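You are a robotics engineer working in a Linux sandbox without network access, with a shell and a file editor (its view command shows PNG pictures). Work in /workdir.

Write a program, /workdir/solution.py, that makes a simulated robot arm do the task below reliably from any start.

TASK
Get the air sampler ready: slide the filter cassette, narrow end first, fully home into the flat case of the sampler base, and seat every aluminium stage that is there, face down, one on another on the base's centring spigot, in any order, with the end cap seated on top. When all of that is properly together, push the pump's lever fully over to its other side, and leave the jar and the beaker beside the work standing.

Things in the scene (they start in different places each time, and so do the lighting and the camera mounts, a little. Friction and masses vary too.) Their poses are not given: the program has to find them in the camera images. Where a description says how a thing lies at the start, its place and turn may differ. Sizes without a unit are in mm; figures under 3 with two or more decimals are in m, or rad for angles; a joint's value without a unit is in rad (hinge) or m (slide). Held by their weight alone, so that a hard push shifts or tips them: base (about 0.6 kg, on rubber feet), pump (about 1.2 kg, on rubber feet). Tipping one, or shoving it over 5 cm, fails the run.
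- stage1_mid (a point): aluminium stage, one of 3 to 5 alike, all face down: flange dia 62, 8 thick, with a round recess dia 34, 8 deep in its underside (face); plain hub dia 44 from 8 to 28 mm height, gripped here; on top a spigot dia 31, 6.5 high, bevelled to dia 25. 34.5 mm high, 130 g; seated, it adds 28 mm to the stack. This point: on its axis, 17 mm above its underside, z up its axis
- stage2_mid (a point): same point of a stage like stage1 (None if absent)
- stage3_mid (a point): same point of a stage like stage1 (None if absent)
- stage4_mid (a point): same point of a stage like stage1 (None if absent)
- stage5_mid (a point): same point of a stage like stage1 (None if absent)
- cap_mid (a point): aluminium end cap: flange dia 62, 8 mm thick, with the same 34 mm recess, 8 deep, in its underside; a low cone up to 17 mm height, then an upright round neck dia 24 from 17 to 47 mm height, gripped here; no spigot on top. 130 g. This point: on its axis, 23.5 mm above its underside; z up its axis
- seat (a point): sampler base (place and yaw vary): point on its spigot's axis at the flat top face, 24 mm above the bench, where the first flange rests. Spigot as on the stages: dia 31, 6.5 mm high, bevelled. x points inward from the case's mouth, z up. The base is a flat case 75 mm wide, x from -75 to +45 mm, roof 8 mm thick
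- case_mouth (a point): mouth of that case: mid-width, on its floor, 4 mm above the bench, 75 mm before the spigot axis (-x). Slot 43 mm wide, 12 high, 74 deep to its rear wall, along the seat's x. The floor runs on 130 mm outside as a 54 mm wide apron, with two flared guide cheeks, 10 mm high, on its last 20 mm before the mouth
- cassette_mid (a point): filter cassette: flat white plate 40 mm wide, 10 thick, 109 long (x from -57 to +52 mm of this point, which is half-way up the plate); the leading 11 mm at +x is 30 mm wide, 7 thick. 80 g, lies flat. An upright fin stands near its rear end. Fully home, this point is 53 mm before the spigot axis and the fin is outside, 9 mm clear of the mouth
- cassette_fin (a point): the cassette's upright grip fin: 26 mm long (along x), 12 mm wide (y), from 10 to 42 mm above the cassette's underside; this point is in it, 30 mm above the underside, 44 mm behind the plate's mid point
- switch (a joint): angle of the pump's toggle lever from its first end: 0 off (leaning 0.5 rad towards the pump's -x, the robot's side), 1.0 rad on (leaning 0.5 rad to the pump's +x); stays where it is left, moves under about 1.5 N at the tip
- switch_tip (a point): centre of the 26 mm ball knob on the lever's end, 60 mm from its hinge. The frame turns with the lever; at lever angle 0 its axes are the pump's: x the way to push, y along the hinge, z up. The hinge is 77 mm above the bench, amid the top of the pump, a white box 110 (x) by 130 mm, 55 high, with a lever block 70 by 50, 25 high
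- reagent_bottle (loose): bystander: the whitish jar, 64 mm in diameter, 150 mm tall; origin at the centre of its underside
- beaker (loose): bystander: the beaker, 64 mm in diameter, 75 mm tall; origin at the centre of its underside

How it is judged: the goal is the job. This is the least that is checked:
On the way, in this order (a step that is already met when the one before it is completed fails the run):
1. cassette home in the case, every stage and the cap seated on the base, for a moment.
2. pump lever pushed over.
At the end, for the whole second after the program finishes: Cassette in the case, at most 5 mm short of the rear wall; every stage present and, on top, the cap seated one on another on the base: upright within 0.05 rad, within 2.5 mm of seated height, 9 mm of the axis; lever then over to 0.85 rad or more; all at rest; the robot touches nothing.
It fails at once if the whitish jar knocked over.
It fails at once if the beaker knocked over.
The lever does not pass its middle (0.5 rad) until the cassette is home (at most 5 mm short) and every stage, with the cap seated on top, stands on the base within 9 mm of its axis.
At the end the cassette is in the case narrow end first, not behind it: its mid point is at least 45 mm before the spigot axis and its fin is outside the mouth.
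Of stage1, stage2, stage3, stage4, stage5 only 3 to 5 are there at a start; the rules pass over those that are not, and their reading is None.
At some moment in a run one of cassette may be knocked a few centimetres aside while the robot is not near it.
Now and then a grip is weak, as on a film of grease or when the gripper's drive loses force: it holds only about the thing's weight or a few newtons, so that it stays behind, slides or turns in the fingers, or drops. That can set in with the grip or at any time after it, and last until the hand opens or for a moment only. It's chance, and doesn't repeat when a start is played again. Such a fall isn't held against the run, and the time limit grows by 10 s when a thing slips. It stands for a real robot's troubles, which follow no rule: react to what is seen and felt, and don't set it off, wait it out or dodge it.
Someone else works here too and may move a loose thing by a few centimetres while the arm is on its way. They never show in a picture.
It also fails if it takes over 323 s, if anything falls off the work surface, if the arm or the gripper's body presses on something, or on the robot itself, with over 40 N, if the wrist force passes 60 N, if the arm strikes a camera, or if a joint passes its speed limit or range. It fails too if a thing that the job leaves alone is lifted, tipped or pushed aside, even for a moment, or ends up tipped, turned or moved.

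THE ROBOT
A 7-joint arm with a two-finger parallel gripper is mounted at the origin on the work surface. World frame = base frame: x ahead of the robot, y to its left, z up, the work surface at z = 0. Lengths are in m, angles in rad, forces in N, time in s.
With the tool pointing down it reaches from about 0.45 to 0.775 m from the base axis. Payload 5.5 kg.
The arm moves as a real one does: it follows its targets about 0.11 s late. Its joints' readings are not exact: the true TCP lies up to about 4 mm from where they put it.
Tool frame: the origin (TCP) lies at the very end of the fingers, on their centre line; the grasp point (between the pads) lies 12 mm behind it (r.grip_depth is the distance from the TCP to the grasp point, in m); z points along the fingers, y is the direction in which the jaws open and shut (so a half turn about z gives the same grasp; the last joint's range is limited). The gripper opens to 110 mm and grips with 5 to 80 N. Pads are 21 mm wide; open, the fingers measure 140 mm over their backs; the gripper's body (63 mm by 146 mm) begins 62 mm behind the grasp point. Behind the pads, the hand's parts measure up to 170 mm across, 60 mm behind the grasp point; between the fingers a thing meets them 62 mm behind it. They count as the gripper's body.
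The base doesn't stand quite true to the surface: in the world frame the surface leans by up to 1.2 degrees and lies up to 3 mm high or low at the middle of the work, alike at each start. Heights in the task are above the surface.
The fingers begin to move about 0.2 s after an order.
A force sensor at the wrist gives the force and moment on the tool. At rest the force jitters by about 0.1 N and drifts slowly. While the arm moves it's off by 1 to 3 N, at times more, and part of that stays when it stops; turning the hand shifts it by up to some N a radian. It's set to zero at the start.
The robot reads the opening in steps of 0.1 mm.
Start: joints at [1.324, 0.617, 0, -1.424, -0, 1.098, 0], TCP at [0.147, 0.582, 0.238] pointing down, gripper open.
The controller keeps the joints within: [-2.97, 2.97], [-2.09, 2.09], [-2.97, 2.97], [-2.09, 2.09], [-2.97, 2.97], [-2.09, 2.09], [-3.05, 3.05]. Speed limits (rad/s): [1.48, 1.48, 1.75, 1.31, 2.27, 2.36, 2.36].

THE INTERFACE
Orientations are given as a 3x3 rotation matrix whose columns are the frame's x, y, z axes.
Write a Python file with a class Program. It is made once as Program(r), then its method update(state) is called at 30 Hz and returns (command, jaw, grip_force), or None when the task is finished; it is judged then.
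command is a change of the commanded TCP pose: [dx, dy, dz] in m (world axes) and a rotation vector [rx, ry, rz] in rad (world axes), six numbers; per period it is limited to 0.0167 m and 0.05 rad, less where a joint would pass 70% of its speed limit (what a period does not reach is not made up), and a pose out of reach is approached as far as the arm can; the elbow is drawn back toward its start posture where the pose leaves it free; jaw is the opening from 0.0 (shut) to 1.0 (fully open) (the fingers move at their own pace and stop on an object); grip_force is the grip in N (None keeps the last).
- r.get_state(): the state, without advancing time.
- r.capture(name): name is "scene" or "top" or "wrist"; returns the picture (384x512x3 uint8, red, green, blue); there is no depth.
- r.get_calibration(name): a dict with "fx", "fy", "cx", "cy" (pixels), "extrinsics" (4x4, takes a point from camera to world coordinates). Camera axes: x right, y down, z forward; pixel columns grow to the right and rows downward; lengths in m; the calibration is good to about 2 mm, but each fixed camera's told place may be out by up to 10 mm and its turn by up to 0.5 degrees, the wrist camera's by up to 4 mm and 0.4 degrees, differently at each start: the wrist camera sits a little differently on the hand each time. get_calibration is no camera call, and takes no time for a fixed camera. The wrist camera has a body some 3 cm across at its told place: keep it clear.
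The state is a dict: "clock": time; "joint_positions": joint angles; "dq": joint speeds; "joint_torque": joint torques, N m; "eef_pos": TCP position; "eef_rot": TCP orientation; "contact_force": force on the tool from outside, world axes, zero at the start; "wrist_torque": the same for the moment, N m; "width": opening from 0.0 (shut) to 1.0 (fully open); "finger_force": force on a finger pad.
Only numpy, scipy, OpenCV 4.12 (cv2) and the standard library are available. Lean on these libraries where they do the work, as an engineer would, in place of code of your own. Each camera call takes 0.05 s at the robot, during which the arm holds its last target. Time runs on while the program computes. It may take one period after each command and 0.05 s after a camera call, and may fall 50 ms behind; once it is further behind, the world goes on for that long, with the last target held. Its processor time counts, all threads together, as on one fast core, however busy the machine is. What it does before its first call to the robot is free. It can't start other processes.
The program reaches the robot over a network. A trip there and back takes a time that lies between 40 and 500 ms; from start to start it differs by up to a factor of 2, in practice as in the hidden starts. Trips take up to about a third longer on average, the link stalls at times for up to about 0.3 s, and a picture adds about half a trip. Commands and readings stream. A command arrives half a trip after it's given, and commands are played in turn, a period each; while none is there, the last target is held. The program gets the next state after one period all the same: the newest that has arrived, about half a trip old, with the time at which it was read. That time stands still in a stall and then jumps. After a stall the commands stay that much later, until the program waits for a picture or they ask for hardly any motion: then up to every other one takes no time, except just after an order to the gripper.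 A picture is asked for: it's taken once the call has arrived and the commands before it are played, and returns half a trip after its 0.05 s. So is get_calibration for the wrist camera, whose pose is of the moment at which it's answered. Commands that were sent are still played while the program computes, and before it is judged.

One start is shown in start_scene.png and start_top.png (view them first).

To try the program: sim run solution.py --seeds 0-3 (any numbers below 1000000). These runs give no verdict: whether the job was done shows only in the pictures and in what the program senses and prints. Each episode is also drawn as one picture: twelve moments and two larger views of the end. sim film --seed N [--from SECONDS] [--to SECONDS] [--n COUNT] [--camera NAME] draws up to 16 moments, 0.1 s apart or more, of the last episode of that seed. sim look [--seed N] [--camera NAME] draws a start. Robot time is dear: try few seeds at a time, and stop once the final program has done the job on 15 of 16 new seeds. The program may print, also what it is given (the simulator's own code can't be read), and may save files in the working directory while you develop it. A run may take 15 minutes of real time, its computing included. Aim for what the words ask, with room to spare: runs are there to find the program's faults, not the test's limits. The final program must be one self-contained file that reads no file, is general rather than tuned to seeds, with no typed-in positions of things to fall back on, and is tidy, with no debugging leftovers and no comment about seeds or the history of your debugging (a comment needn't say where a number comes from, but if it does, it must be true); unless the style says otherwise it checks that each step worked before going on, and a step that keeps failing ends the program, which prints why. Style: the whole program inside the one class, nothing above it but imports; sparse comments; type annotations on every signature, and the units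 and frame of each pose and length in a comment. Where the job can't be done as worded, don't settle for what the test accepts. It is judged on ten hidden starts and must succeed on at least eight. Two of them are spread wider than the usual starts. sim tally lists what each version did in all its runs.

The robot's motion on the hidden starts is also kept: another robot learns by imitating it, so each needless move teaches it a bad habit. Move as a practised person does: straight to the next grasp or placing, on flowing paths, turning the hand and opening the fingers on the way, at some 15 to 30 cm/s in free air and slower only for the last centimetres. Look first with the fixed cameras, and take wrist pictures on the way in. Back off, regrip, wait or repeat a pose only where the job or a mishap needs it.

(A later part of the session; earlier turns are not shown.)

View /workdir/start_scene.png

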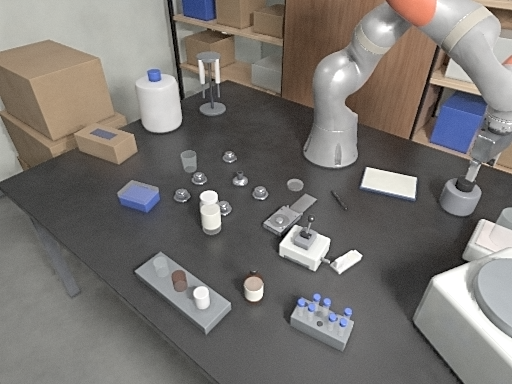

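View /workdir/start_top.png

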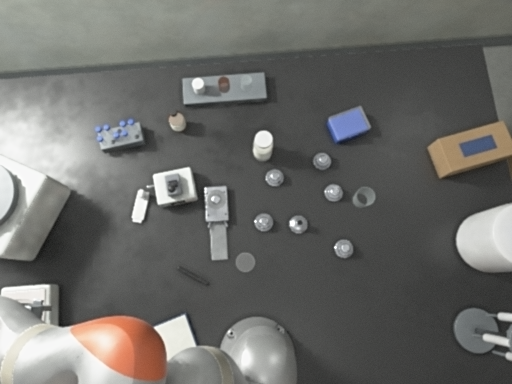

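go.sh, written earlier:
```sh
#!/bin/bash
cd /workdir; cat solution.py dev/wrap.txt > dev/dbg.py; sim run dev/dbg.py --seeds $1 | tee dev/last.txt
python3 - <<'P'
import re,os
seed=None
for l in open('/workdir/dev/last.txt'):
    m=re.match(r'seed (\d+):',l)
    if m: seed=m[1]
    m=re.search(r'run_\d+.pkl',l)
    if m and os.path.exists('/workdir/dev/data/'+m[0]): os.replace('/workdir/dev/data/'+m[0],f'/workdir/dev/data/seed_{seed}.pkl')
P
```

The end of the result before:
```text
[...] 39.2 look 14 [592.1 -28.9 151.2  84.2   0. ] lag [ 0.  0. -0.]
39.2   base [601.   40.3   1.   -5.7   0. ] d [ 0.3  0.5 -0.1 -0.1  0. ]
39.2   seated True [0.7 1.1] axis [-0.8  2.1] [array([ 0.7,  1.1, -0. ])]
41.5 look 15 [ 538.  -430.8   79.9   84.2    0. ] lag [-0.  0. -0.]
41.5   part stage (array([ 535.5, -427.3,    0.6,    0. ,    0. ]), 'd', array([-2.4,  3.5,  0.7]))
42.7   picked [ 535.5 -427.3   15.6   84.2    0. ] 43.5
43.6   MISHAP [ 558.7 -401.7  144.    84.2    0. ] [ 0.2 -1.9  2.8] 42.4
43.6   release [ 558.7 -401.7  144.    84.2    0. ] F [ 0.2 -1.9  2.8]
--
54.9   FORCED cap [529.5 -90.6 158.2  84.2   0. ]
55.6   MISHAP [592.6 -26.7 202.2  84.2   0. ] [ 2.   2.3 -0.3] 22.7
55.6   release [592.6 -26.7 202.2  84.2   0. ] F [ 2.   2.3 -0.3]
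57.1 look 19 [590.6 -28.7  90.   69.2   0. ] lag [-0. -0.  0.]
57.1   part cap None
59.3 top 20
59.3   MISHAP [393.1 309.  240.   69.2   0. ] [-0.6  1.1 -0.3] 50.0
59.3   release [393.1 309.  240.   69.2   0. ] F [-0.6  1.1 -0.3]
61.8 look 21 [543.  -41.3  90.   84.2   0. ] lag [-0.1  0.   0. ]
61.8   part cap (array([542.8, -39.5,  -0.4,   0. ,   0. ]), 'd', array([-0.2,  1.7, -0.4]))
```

```bash
cd /workdir && sed -n 1,420p solution.py
```

```bash
cd /workdir && sed -n 420,760p solution.py
```

```bash
cd /workdir && sed -n '760,$p' solution.py; cat dev/go.sh dev/wrap.txt dev/rep.py; sim tally
```

```text
from collections import Counter
from collections.abc import Callable, Iterator, Sequence
from dataclasses import dataclass, replace
from itertools import product
from operator import itemgetter
from typing import Any

import cv2
import numpy as np
from scipy.ndimage import convolve1d
from scipy.optimize import least_squares
from scipy.spatial import ConvexHull, cKDTree
from scipy.spatial.transform import Rotation


class Program:
    """Assembles the air sampler and switches its pump on.

    Lengths are in m, angles in rad, forces in N, time in s. The bench frame is the world frame,
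    levelled to the bench with z = 0 on its surface. A pose is [x, y, z, yaw, pitch] in the bench
    frame. A thing's origin is on its underside: on the axis of round things, the pump and the
    base's spigot, and under the cassette's fin. The hand's origin is the TCP, with x towards the
    wrist camera and z up the fingers. The steps are generators that yield one hand pose a period.
    """

    PERIOD = 1 / 30
    BENCH_LEAN = (-0.003, 0.018, 0.0)  # rotation vector, world frame
    BENCH_RISE = 0.0126  # world z of the bench's plane at the robot's axis

    # The arm
    SHOULDER_HEIGHT, UPPER_ARM, FOREARM, WRIST_TO_TCP = 0.36, 0.42, 0.40, 0.284
    SPAN_MIN, SPAN_MAX = 0.418, 0.805  # shoulder to wrist
    TWIST_MAX = 2.88  # of the last joint
    JOINT_SPEEDS = 0.58 * np.array([1.48, 1.48, 1.31, 2.36])  # joints 1, 2, 4 and 7
    TOOL_IN_HAND = np.diag([-1.0, 1.0, -1.0])
    FULL_OPENING, FINGER_HALF_WIDTH = 0.11, 0.0105
    FAST, NEAR, SLOW = 0.28, 0.16, 0.05  # m/s
    ACCELERATION, TURN_SPEED = 0.8, 1.35
    CLEARANCE = 0.02

    # The things, each in its own frame
    SEAT, STAGE_RISE, SPIGOT, JET_RING, BORE = 0.024, 0.028, 0.0065, 0.008, 0.0093
    TOP = {"stage": 0.0345, "cap": 0.047, "cassette": 0.042}
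    GRIP_HEIGHT = {"stage": 0.015, "cap": 0.025, "cassette": 0.021}  # of the TCP
    GRIP_WIDTH = {"stage": 0.044, "cap": 0.024, "cassette": 0.012}
    OPENING = {"stage": 0.066, "cap": 0.05, "cassette": 0.04}
    GRIP_FORCE = {"stage": 12.0, "cap": 12.0, "cassette": 25.0}
    LET_GO = {"stage": 0.0009, "cap": 0.0012}  # height above the seat at which the fingers open
    SQUEEZE = 0.001  # no more, so that the fingers cannot shut and come down on a part that has dropped
    LIGHT_GRIP = 7.0  # lets the cassette yield in the fingers
    SCREWS = np.array([[-0.0544, -0.0298, 0.024], [-0.0541, 0.0298, 0.024],
                       [0.0235, -0.03, 0.024], [0.0231, 0.03, 0.024]])
    FLOOR, MOUTH, FIN_HOME, NOSE = 0.004, -0.075, -0.097, 0.096
    HINGE, LEVER, KNOB, THROW = 0.077, 0.06, 0.013, 0.5
    OUTLINE_HEIGHT = {"stage": 0.008, "cap": 0.008, "cassette": 0.008, "base": 0.014, "pump": 0.05,
                      "jar": 0.085, "beaker": 0.04}
    WORK_CENTRE, WORK_RADIUS = np.array([0.45, 0.0, 0.0, 0.0, 0.0]), 0.6  # the area searched, bench frame
    ALL_YAWS = np.linspace(-np.pi, np.pi, 32, endpoint=False)
    TRIES = 4

    class Mishap(Exception):
        """A step went wrong and may be tried again."""

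    class Slip(Mishap):
        """The part left the fingers."""

    class Failure(Exception):
        """The job cannot go on."""

    @dataclass(eq=False)
    class Part:
        kind: str
        pose: np.ndarray

    @dataclass
    class View:
        """A picture and its camera. Points are in m in the bench frame, pixels are (column, row)."""
        rgb: np.ndarray
        grey: np.ndarray
        clear: np.ndarray  # 1 where nothing known is in the way
        focal: np.ndarray
        centre: np.ndarray
        camera: np.ndarray  # 4x4, camera to bench

        def project(self, points: np.ndarray) -> np.ndarray:
            local = (points - self.camera[:3, 3]) @ self.camera[:3, :3]
            return local[..., :2] / np.maximum(local[..., 2:], 1e-3) * self.focal + self.centre

        def cast(self, pixels: np.ndarray, z: float) -> np.ndarray:
            rays = np.insert((pixels - self.centre) / self.focal, 2, 1.0, axis=-1) @ self.camera[:3, :3].T
            return self.camera[:3, 3] + rays * (z - self.camera[2, 3]) / rays[..., 2:]

        def pixel_size(self, z: float) -> float:
            return (self.camera[2, 3] - z) / self.focal[0]

        @staticmethod
        def sample(image: np.ndarray, pixels: np.ndarray) -> np.ndarray:
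            grid = pixels.reshape(len(pixels), -1, 2).astype(np.float32)
            return cv2.remap(image, grid, None, cv2.INTER_LINEAR).reshape(pixels.shape[:-1])

    def __init__(self, r: Any) -> None:
        cv2.setNumThreads(1)
        self.robot = r
        self.shapes = self.make_shapes()
        self.bench = self.frame(Rotation.from_rotvec(self.BENCH_LEAN).as_matrix(),
                                np.array([0, 0, self.BENCH_RISE]))  # bench to world
        self.state = r.get_state()
        self.sent = self.hand_frame()  # the commanded hand, 4x4, hand to bench
        self.hand = self.measured_pose()
        self.opening, self.grip_force = self.FULL_OPENING, self.LIGHT_GRIP
        self.lens = r.get_calibration("wrist")
        self.mount = np.linalg.inv(self.bench @ self.sent) @ self.lens["extrinsics"]  # camera to hand
        self.top_error = np.zeros(5)  # added to poses from the top camera, bench frame
        self.base = self.pump = np.zeros(5)
        self.cassette = self.Part("cassette", np.zeros(5))
        self.cassette_home = self.stack_in_doubt = self.cap_checked = self.switched_on = False
        self.bystanders: list[Program.Part] = []
        self.loose: list[Program.Part] = []
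        self.stack: list[Program.Part] = []
        self.held: Program.Part | None = None  # its pose is where it was picked up
        self.grasp = self.hand  # the hand's pose at that moment
        self.held_width = 0.0
        self.script = self.job()

    def update(self, state: dict) -> tuple[np.ndarray, float, float] | None:
        self.state = state
        try:
            self.hand = next(self.script)
        except StopIteration:
            return None
        except self.Failure as why:
            print(f"Stopped: {why}")
            return None
        target = self.frame(self.rotation(self.hand), self.hand[:3])
        shift = target[:3, 3] - self.sent[:3, 3]
        turn = Rotation.from_matrix(target[:3, :3] @ self.sent[:3, :3].T).as_rotvec()
        self.sent = target
        command = np.concatenate([self.bench[:3, :3] @ shift, self.bench[:3, :3] @ turn])
        return command, self.opening / self.FULL_OPENING, self.grip_force

    # ------------------------------------------------------------------ the job

    def job(self) -> Iterator[np.ndarray]:
        self.align_wrist_camera()
        self.read_scene()
        setbacks: Counter = Counter()
        while not self.switched_on:
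            if self.stack_in_doubt:
                step = self.inspect_stack
            elif not self.cassette_home:
                step = self.push_cassette if self.in_slot() else self.insert_cassette
            elif self.loose:
                step = self.stack_part
            elif not self.cap_checked:
                step = self.check_cap
            else:
                step = self.switch_on
            try:
                yield from step()
            except self.Mishap as why:
                print(f"{step.__name__}: {why}")
                key = step.__name__, len(self.stack)
                setbacks[key] += 1
                if setbacks[key] >= self.TRIES:
                    raise self.Failure(f"{step.__name__} failed {self.TRIES} times: {why}") from why
                yield from self.free_hand()
        print(f"Done: cassette home, {len(self.stack) - 1} stages and the cap seated, pump on")

    def insert_cassette(self) -> Iterator[np.ndarray]:
        part = self.cassette
        grasp = self.cassette_grasp()
        lookout = self.reachable(self.offset(grasp, 0.15 * grasp[4], 0, 0.075))
        yield from self.travel(lookout, self.OPENING["cassette"])
        view = yield from self.look()
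        pose, score = self.locate(view, "cassette", part.pose, 0.11, self.ALL_YAWS)
        if score < 0.65:
            yield from self.look_round(part)
            raise self.Mishap("the cassette was not where it was expected")
        part.pose = pose
        if self.in_slot():
            return
        yield from self.pick(part, self.cassette_grasp())
        start = self.MOUTH - self.NOSE - 0.006
        yield from self.lay_on_apron(start)
        if self.stack:  # it stands where the wrist camera would end up
            yield from self.slide(start, self.FIN_HOME - 0.05)
            return
        yield from self.slide(start, self.FIN_HOME - 0.0003)
        yield from self.check_cassette()

    def cassette_grasp(self) -> np.ndarray:
        """Hand pose on the fin, leaning as much as it takes to reach the apron too."""
        on_apron = self.offset(self.base, self.MOUTH - self.NOSE - 0.012, 0, 0.05)
        grasp = self.facing(self.offset(self.cassette.pose, 0, 0, self.GRIP_HEIGHT["cassette"]))
        wanted = self.least_lean(on_apron)
        grasps = np.array([[*grasp[:2], grasp[2] + up, grasp[3], lean]
                           for up, lean in product((0, 0.008), wanted + np.arange(-0.5, 0.41, 0.01))
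                           if -0.3 < lean < 0.45])
        costs = (np.maximum(wanted - grasps[:, 4], 0) + 0.2 * np.abs(grasps[:, 4] - wanted)
                 + 4 * (grasps[:, 2] - grasp[2]))
        options = np.stack([grasps, grasps + [0, 0, 0.04, 0, 0]], axis=1)
        return self.best_of(options, costs, self.cassette, self.OPENING["cassette"])

    def in_slot(self) -> bool:
        """Whether the cassette lies on the apron with its nose in or at the mouth."""
        x, y, z, yaw, _ = self.relative(self.cassette.pose, self.base)
        return (abs(y) < 0.005 and abs(yaw) < 0.08 and z < 0.012
                and self.MOUTH - self.NOSE - 0.002 < x < self.FIN_HOME + 0.01)

    def lay_on_apron(self, start: float) -> Iterator[np.ndarray]:
        """Sets the held cassette down with its fin at x = start (m) in the base's frame."""
        lean = max(self.hand[4], self.least_lean(self.offset(self.base, start - 0.006, 0, 0.05)))
        lookouts = [self.reachable(self.facing(self.offset(self.base, start + 0.01 + 0.13 * lean, y, z, lean)))
                    for y, z in product((-0.072, 0.072), (0.085, 0.11, 0.135))]
        yield from self.travel(self.best_of(np.array(lookouts)[:, None]))
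        view = yield from self.look()
        carried = self.held_cassette(view)
        self.find_base(self.blank(view, self.shapes["cassette"], carried))

        # The nose lands first if it hangs low; the apron then turns the cassette level in the fingers.
        droop = max(carried[4], 0.0)
        pivot = self.transform(self.hand, np.array([0, 0, 0.011]))
        arm = self.rotation(carried).T @ (pivot - self.transform(carried, np.array([self.NOSE, 0, 0])))
        poses = []
        for pitch in np.linspace(droop, 0, 2 + int(droop / 0.15)):
            nose = self.offset(self.base, start + self.NOSE, 0, self.FLOOR + 0.001, pitch)
            pose = self.hand.copy()
            pose[3] += self.wrap(self.base[3] - carried[3])
            pose[:3] = self.transform(nose, arm) - self.rotation(pose) @ [0, 0, 0.011]
            poses.append(pose)
        above = self.offset(poses[0], 0, 0, 0.035)
        yield from self.move([above, poses[0]] if droop > 0.03 else [above, poses[-1]], [self.NEAR, 0.1])
        self.grip_force = self.LIGHT_GRIP
        if droop > 0.03:
            yield from self.move(poses[1:], [self.SLOW] * (len(poses) - 1))
        yield from self.touch_down(0.007)

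    def slide(self, start: float, stop: float) -> Iterator[np.ndarray]:
        """Slides the held cassette's fin from x = start to stop (m, the base's frame) and lets go."""
        push = self.offset(self.base, stop - start, 0, 0) - self.base
        self.cassette.pose = self.offset(self.base, stop, 0, self.FLOOR)
        try:
            yield from self.move([self.hand + 0.9 * push, self.hand + push], [0.08, 0.025], limit=9.0)
        except self.Slip:
            raise
        except self.Mishap as why:
            print(f"slide: {why}")
            yield from self.move([self.offset(self.measured_pose(), -0.002, 0, 0)], [self.SLOW], limit=np.inf)
        yield from self.release()

    def push_cassette(self) -> Iterator[np.ndarray]:
        """Pushes a cassette that sticks out of the slot home with the shut fingers."""
        def pusher(x: float, backwards: bool) -> np.ndarray:
            """Hand pose that touches the rear of the fin when that is at x (m, the base's frame)."""
            pose = self.offset(self.base, x - 0.013 - self.FINGER_HALF_WIDTH, 0, self.FLOOR + 0.02)
            lean = self.least_lean(self.offset(pose, -0.008, 0, 0.03))
            turned = self.facing(pose + [0, 0, 0, np.pi * backwards, -lean if backwards else lean])
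            skew = abs(np.sin(turned[3] - pose[3]))
            return turned + self.offset(pose, -0.007 * skew - 0.022 * np.tan(lean), 0, 0) - pose

        start = self.relative(self.cassette.pose, self.base)[0] - 0.012
        stops = np.linspace(start, self.FIN_HOME - 0.0003, 5)
        routes = np.array([[pusher(x, backwards) for x in stops] for backwards in (False, True)])
        routes[:, :, 3] = routes[:, -1:, 3]
        clear = self.clearances(routes[0], self.cassette, 0.0)[:, self.obstacles(self.cassette)[:, 2] > 0.05]
        route = routes[int(clear.min() < 0.01)]
        above = self.reachable(self.offset(route[0], 0, 0, 0.04))
        yield from self.travel(above, 0.0, then=[route[0]])
        yield from self.move(list(route[1:]), [self.SLOW] * 3 + [0.03], limit=9.0)
        self.cassette.pose = self.offset(self.base, self.FIN_HOME, 0, self.FLOOR)
        yield from self.move([self.reachable(route[-1] + 0.006 / (stops[-1] - stops[-2]) * (route[-2] - route[-1]))],
                             [self.SLOW], limit=np.inf)
        if self.stack:
            self.cassette_home, self.cap_checked = True, False  # that check takes in the cassette too
        else:
            yield from self.check_cassette()

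    def check_cassette(self) -> Iterator[np.ndarray]:
        lookout = self.offset(self.base, self.FIN_HOME + 0.01, 0, 0.095)
        lookout[4] = self.least_lean(lookout)
        yield from self.travel(self.facing(lookout), self.OPENING["cassette"])
        view = yield from self.look()
        self.find_base(view)
        gap = self.cassette_gap(view, self.base)
        self.note_gap(0.085 if gap is None else gap, 0.0025)

    def watch_cassette(self, view: View) -> None:
        """Checks that the cassette is still home, in this wrist View or else with the top camera."""
        gap = self.sight_cassette(view, self.base)
        if gap is None:
            gap = self.sight_cassette(self.top_view(), self.base - self.top_error)
        if gap is not None:
            self.note_gap(gap, 0.0035)

    def note_gap(self, gap: float, allowed: float) -> None:
        """Books the cassette as gap (m) short of the rear wall."""
        self.cassette.pose = self.offset(self.base, self.FIN_HOME - gap, 0, self.FLOOR)
        self.cassette_home = gap < allowed
        if not self.cassette_home:
            raise self.Mishap(f"the cassette is {1000 * gap:.0f} mm short of home")

    def stack_part(self) -> Iterator[np.ndarray]:
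        part = min(self.loose, key=lambda p: (p.pose[2] < self.SEAT, p.kind == "cap", self.apart(p.pose, self.base)))
        grasp = self.round_grasp(part)
        yield from self.travel(self.reachable(self.offset(grasp, 0, 0, 0.065, -grasp[4])), self.OPENING[part.kind])
        view = yield from self.look()
        pose = self.find_part(view, part)
        if pose is None:
            yield from self.look_round(part)
            raise self.Mishap(f"the {part.kind} was not where it was expected")
        part.pose = pose
        grasp = self.round_grasp(part)
        yield from self.pick(part, grasp)
        part.pose[3:] = grasp[3], pose[4] * np.cos(grasp[3] - pose[3])  # the jaws take out the rest of a tilt

        yield from self.travel(self.stack_lookout(self.GRIP_HEIGHT[part.kind], grasp[4] - part.pose[4]))
        view = yield from self.look()
        carried = self.held_round(view)
        seat = self.find_seat(self.blank(view, self.shapes[part.kind], carried))
        seated = self.hand + [*(seat - carried)[:3], 0, 0] + [0, 0, self.LET_GO[part.kind], 0, 0]
        unloaded = self.force()
        above, near = (self.offset(seated, 0, 0, z) for z in (0.03, 0.009))
        self.stack_in_doubt = True
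        yield from self.move([above, near, seated], [self.NEAR, 0.1, self.SLOW], blend=0.018, limit=15.0)
        yield from self.settle()
        self.stack_in_doubt = np.linalg.norm(self.force() - unloaded) > 4.0
        part.pose = seat
        yield from self.release()
        if not self.stack_in_doubt:
            self.loose.remove(part)
            self.stack.append(part)

    def round_grasp(self, part: Part) -> np.ndarray:
        """Hand pose on a stage or the cap, clear of its neighbours and little turned."""
        spot = self.transform(part.pose, np.array([0, 0, self.GRIP_HEIGHT[part.kind]]))
        grasps = np.array([[*spot, yaw, lean] for yaw in self.yaws_at(spot) for lean in (0, 0.08, -0.08, 0.18, -0.18)])
        tilt, turn = part.pose[4], grasps[:, 3] - part.pose[3]
        to_base = np.arctan2(*(self.base[:2] - spot[:2])[::-1])
        costs = (0.5 * np.abs(grasps[:, 4]) + 0.015 * np.abs(self.wrap(grasps[:, 3] - to_base))
                 + 2.0 * np.abs(tilt * np.sin(turn)))
        grasps[:, 4] += tilt * np.cos(turn)
        options = np.stack([grasps, grasps + [0, 0, 0.04, 0, 0]], axis=1)
        return self.best_of(options, costs, part, self.OPENING[part.kind])

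    def stack_lookout(self, grip_height: float, lean: float) -> np.ndarray:
        """Hand pose beside and above the stack with the camera over it, turned to suit the placing."""
        seat = self.next_seat()
        options = []
        for yaw, z in product(self.yaws_at(seat), (0.04, 0.07)):
            seated = np.array([*seat[:2], seat[2] + grip_height, yaw, lean])
            options.append([self.offset(seated, -0.07, 0, z), seated])
        options = np.array(options)
        return self.best_of(options, np.linalg.norm(options[:, 0, :3] - options[:, 1, :3], axis=1), "stack")

    def next_seat(self) -> np.ndarray:
        """Pose of the next part when seated."""
        under = self.stack[-1].pose if self.stack else self.base
        return np.array([*under[:2], self.base[2] + self.SEAT + self.STAGE_RISE * len(self.stack), 0, 0])

    def find_seat(self, view: View) -> np.ndarray:
        """Pose of the next part when seated, after checking the one below it."""
        if not self.stack:
            self.find_base(view)
        elif not self.confirm_seated(view, self.stack[-1]):
            self.loose.append(self.stack.pop())
            self.stack_in_doubt = True
            raise self.Mishap("the top stage does not look seated")
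        return self.next_seat()

    def confirm_seated(self, view: View, part: Part) -> bool:
        """Whether the part stands at its pose on the stack; if so the pose is refined."""
        if part.kind == "cap":
            pose, score = self.find_bore(view, part.pose)
            seen = [pose] if score > 0.6 else []
        else:
            seen = [p for p in self.stages_in(view, part.pose, 0.02) if abs(p[2] - part.pose[2]) < 0.004]
        if not seen:
            return False
        top = np.array([0, 0, self.TOP[part.kind]])
        centre = view.cast(view.project(seen[0][:3] + top), part.pose[2] + top[2])
        if self.apart(centre, part.pose) > 0.0035:
            return False
        part.pose = np.array([*centre[:2], *part.pose[2:]])
        return True

    def inspect_stack(self) -> Iterator[np.ndarray]:
        """Finds out, with the hand empty, whether the loose part nearest the stack is seated on it."""
        part = min(self.loose, key=lambda p: self.apart(p.pose, self.base))
        yield from self.travel(self.stack_lookout(0.03, 0.0))
        view = yield from self.look()
        before = self.base
        self.find_base(view)
        if self.apart(self.base, before) < 0.003:
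            self.base = before
        for below in self.stack:
            below.pose = below.pose + [*(self.base - before)[:3], 0, 0]
        self.stack_in_doubt = False
        part.pose = self.next_seat()
        if self.confirm_seated(view, part):
            self.loose.remove(part)
            self.stack.append(part)
            return
        for z in (part.pose[2], self.SEAT / 2):
            part.pose[2] = z
            pose = self.find_part(view, part)
            if pose is not None:
                part.pose = pose
                return
        yield from self.look_round(part)

    def check_cap(self) -> Iterator[np.ndarray]:
        cap = self.stack[-1]
        fingers_hide_cassette = abs(self.wrap(self.hand[3] - self.base[3])) < 1.2
        yield from self.travel(self.reachable(np.array([*cap.pose[:2], cap.pose[2] + 0.075, self.hand[3], 0])),
                               self.FULL_OPENING if fingers_hide_cassette else self.OPENING["cap"])
        view = yield from self.look()
        if not self.confirm_seated(view, cap):
            self.loose.append(self.stack.pop())
            self.stack_in_doubt = True
            raise self.Mishap("the cap does not look seated")
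```

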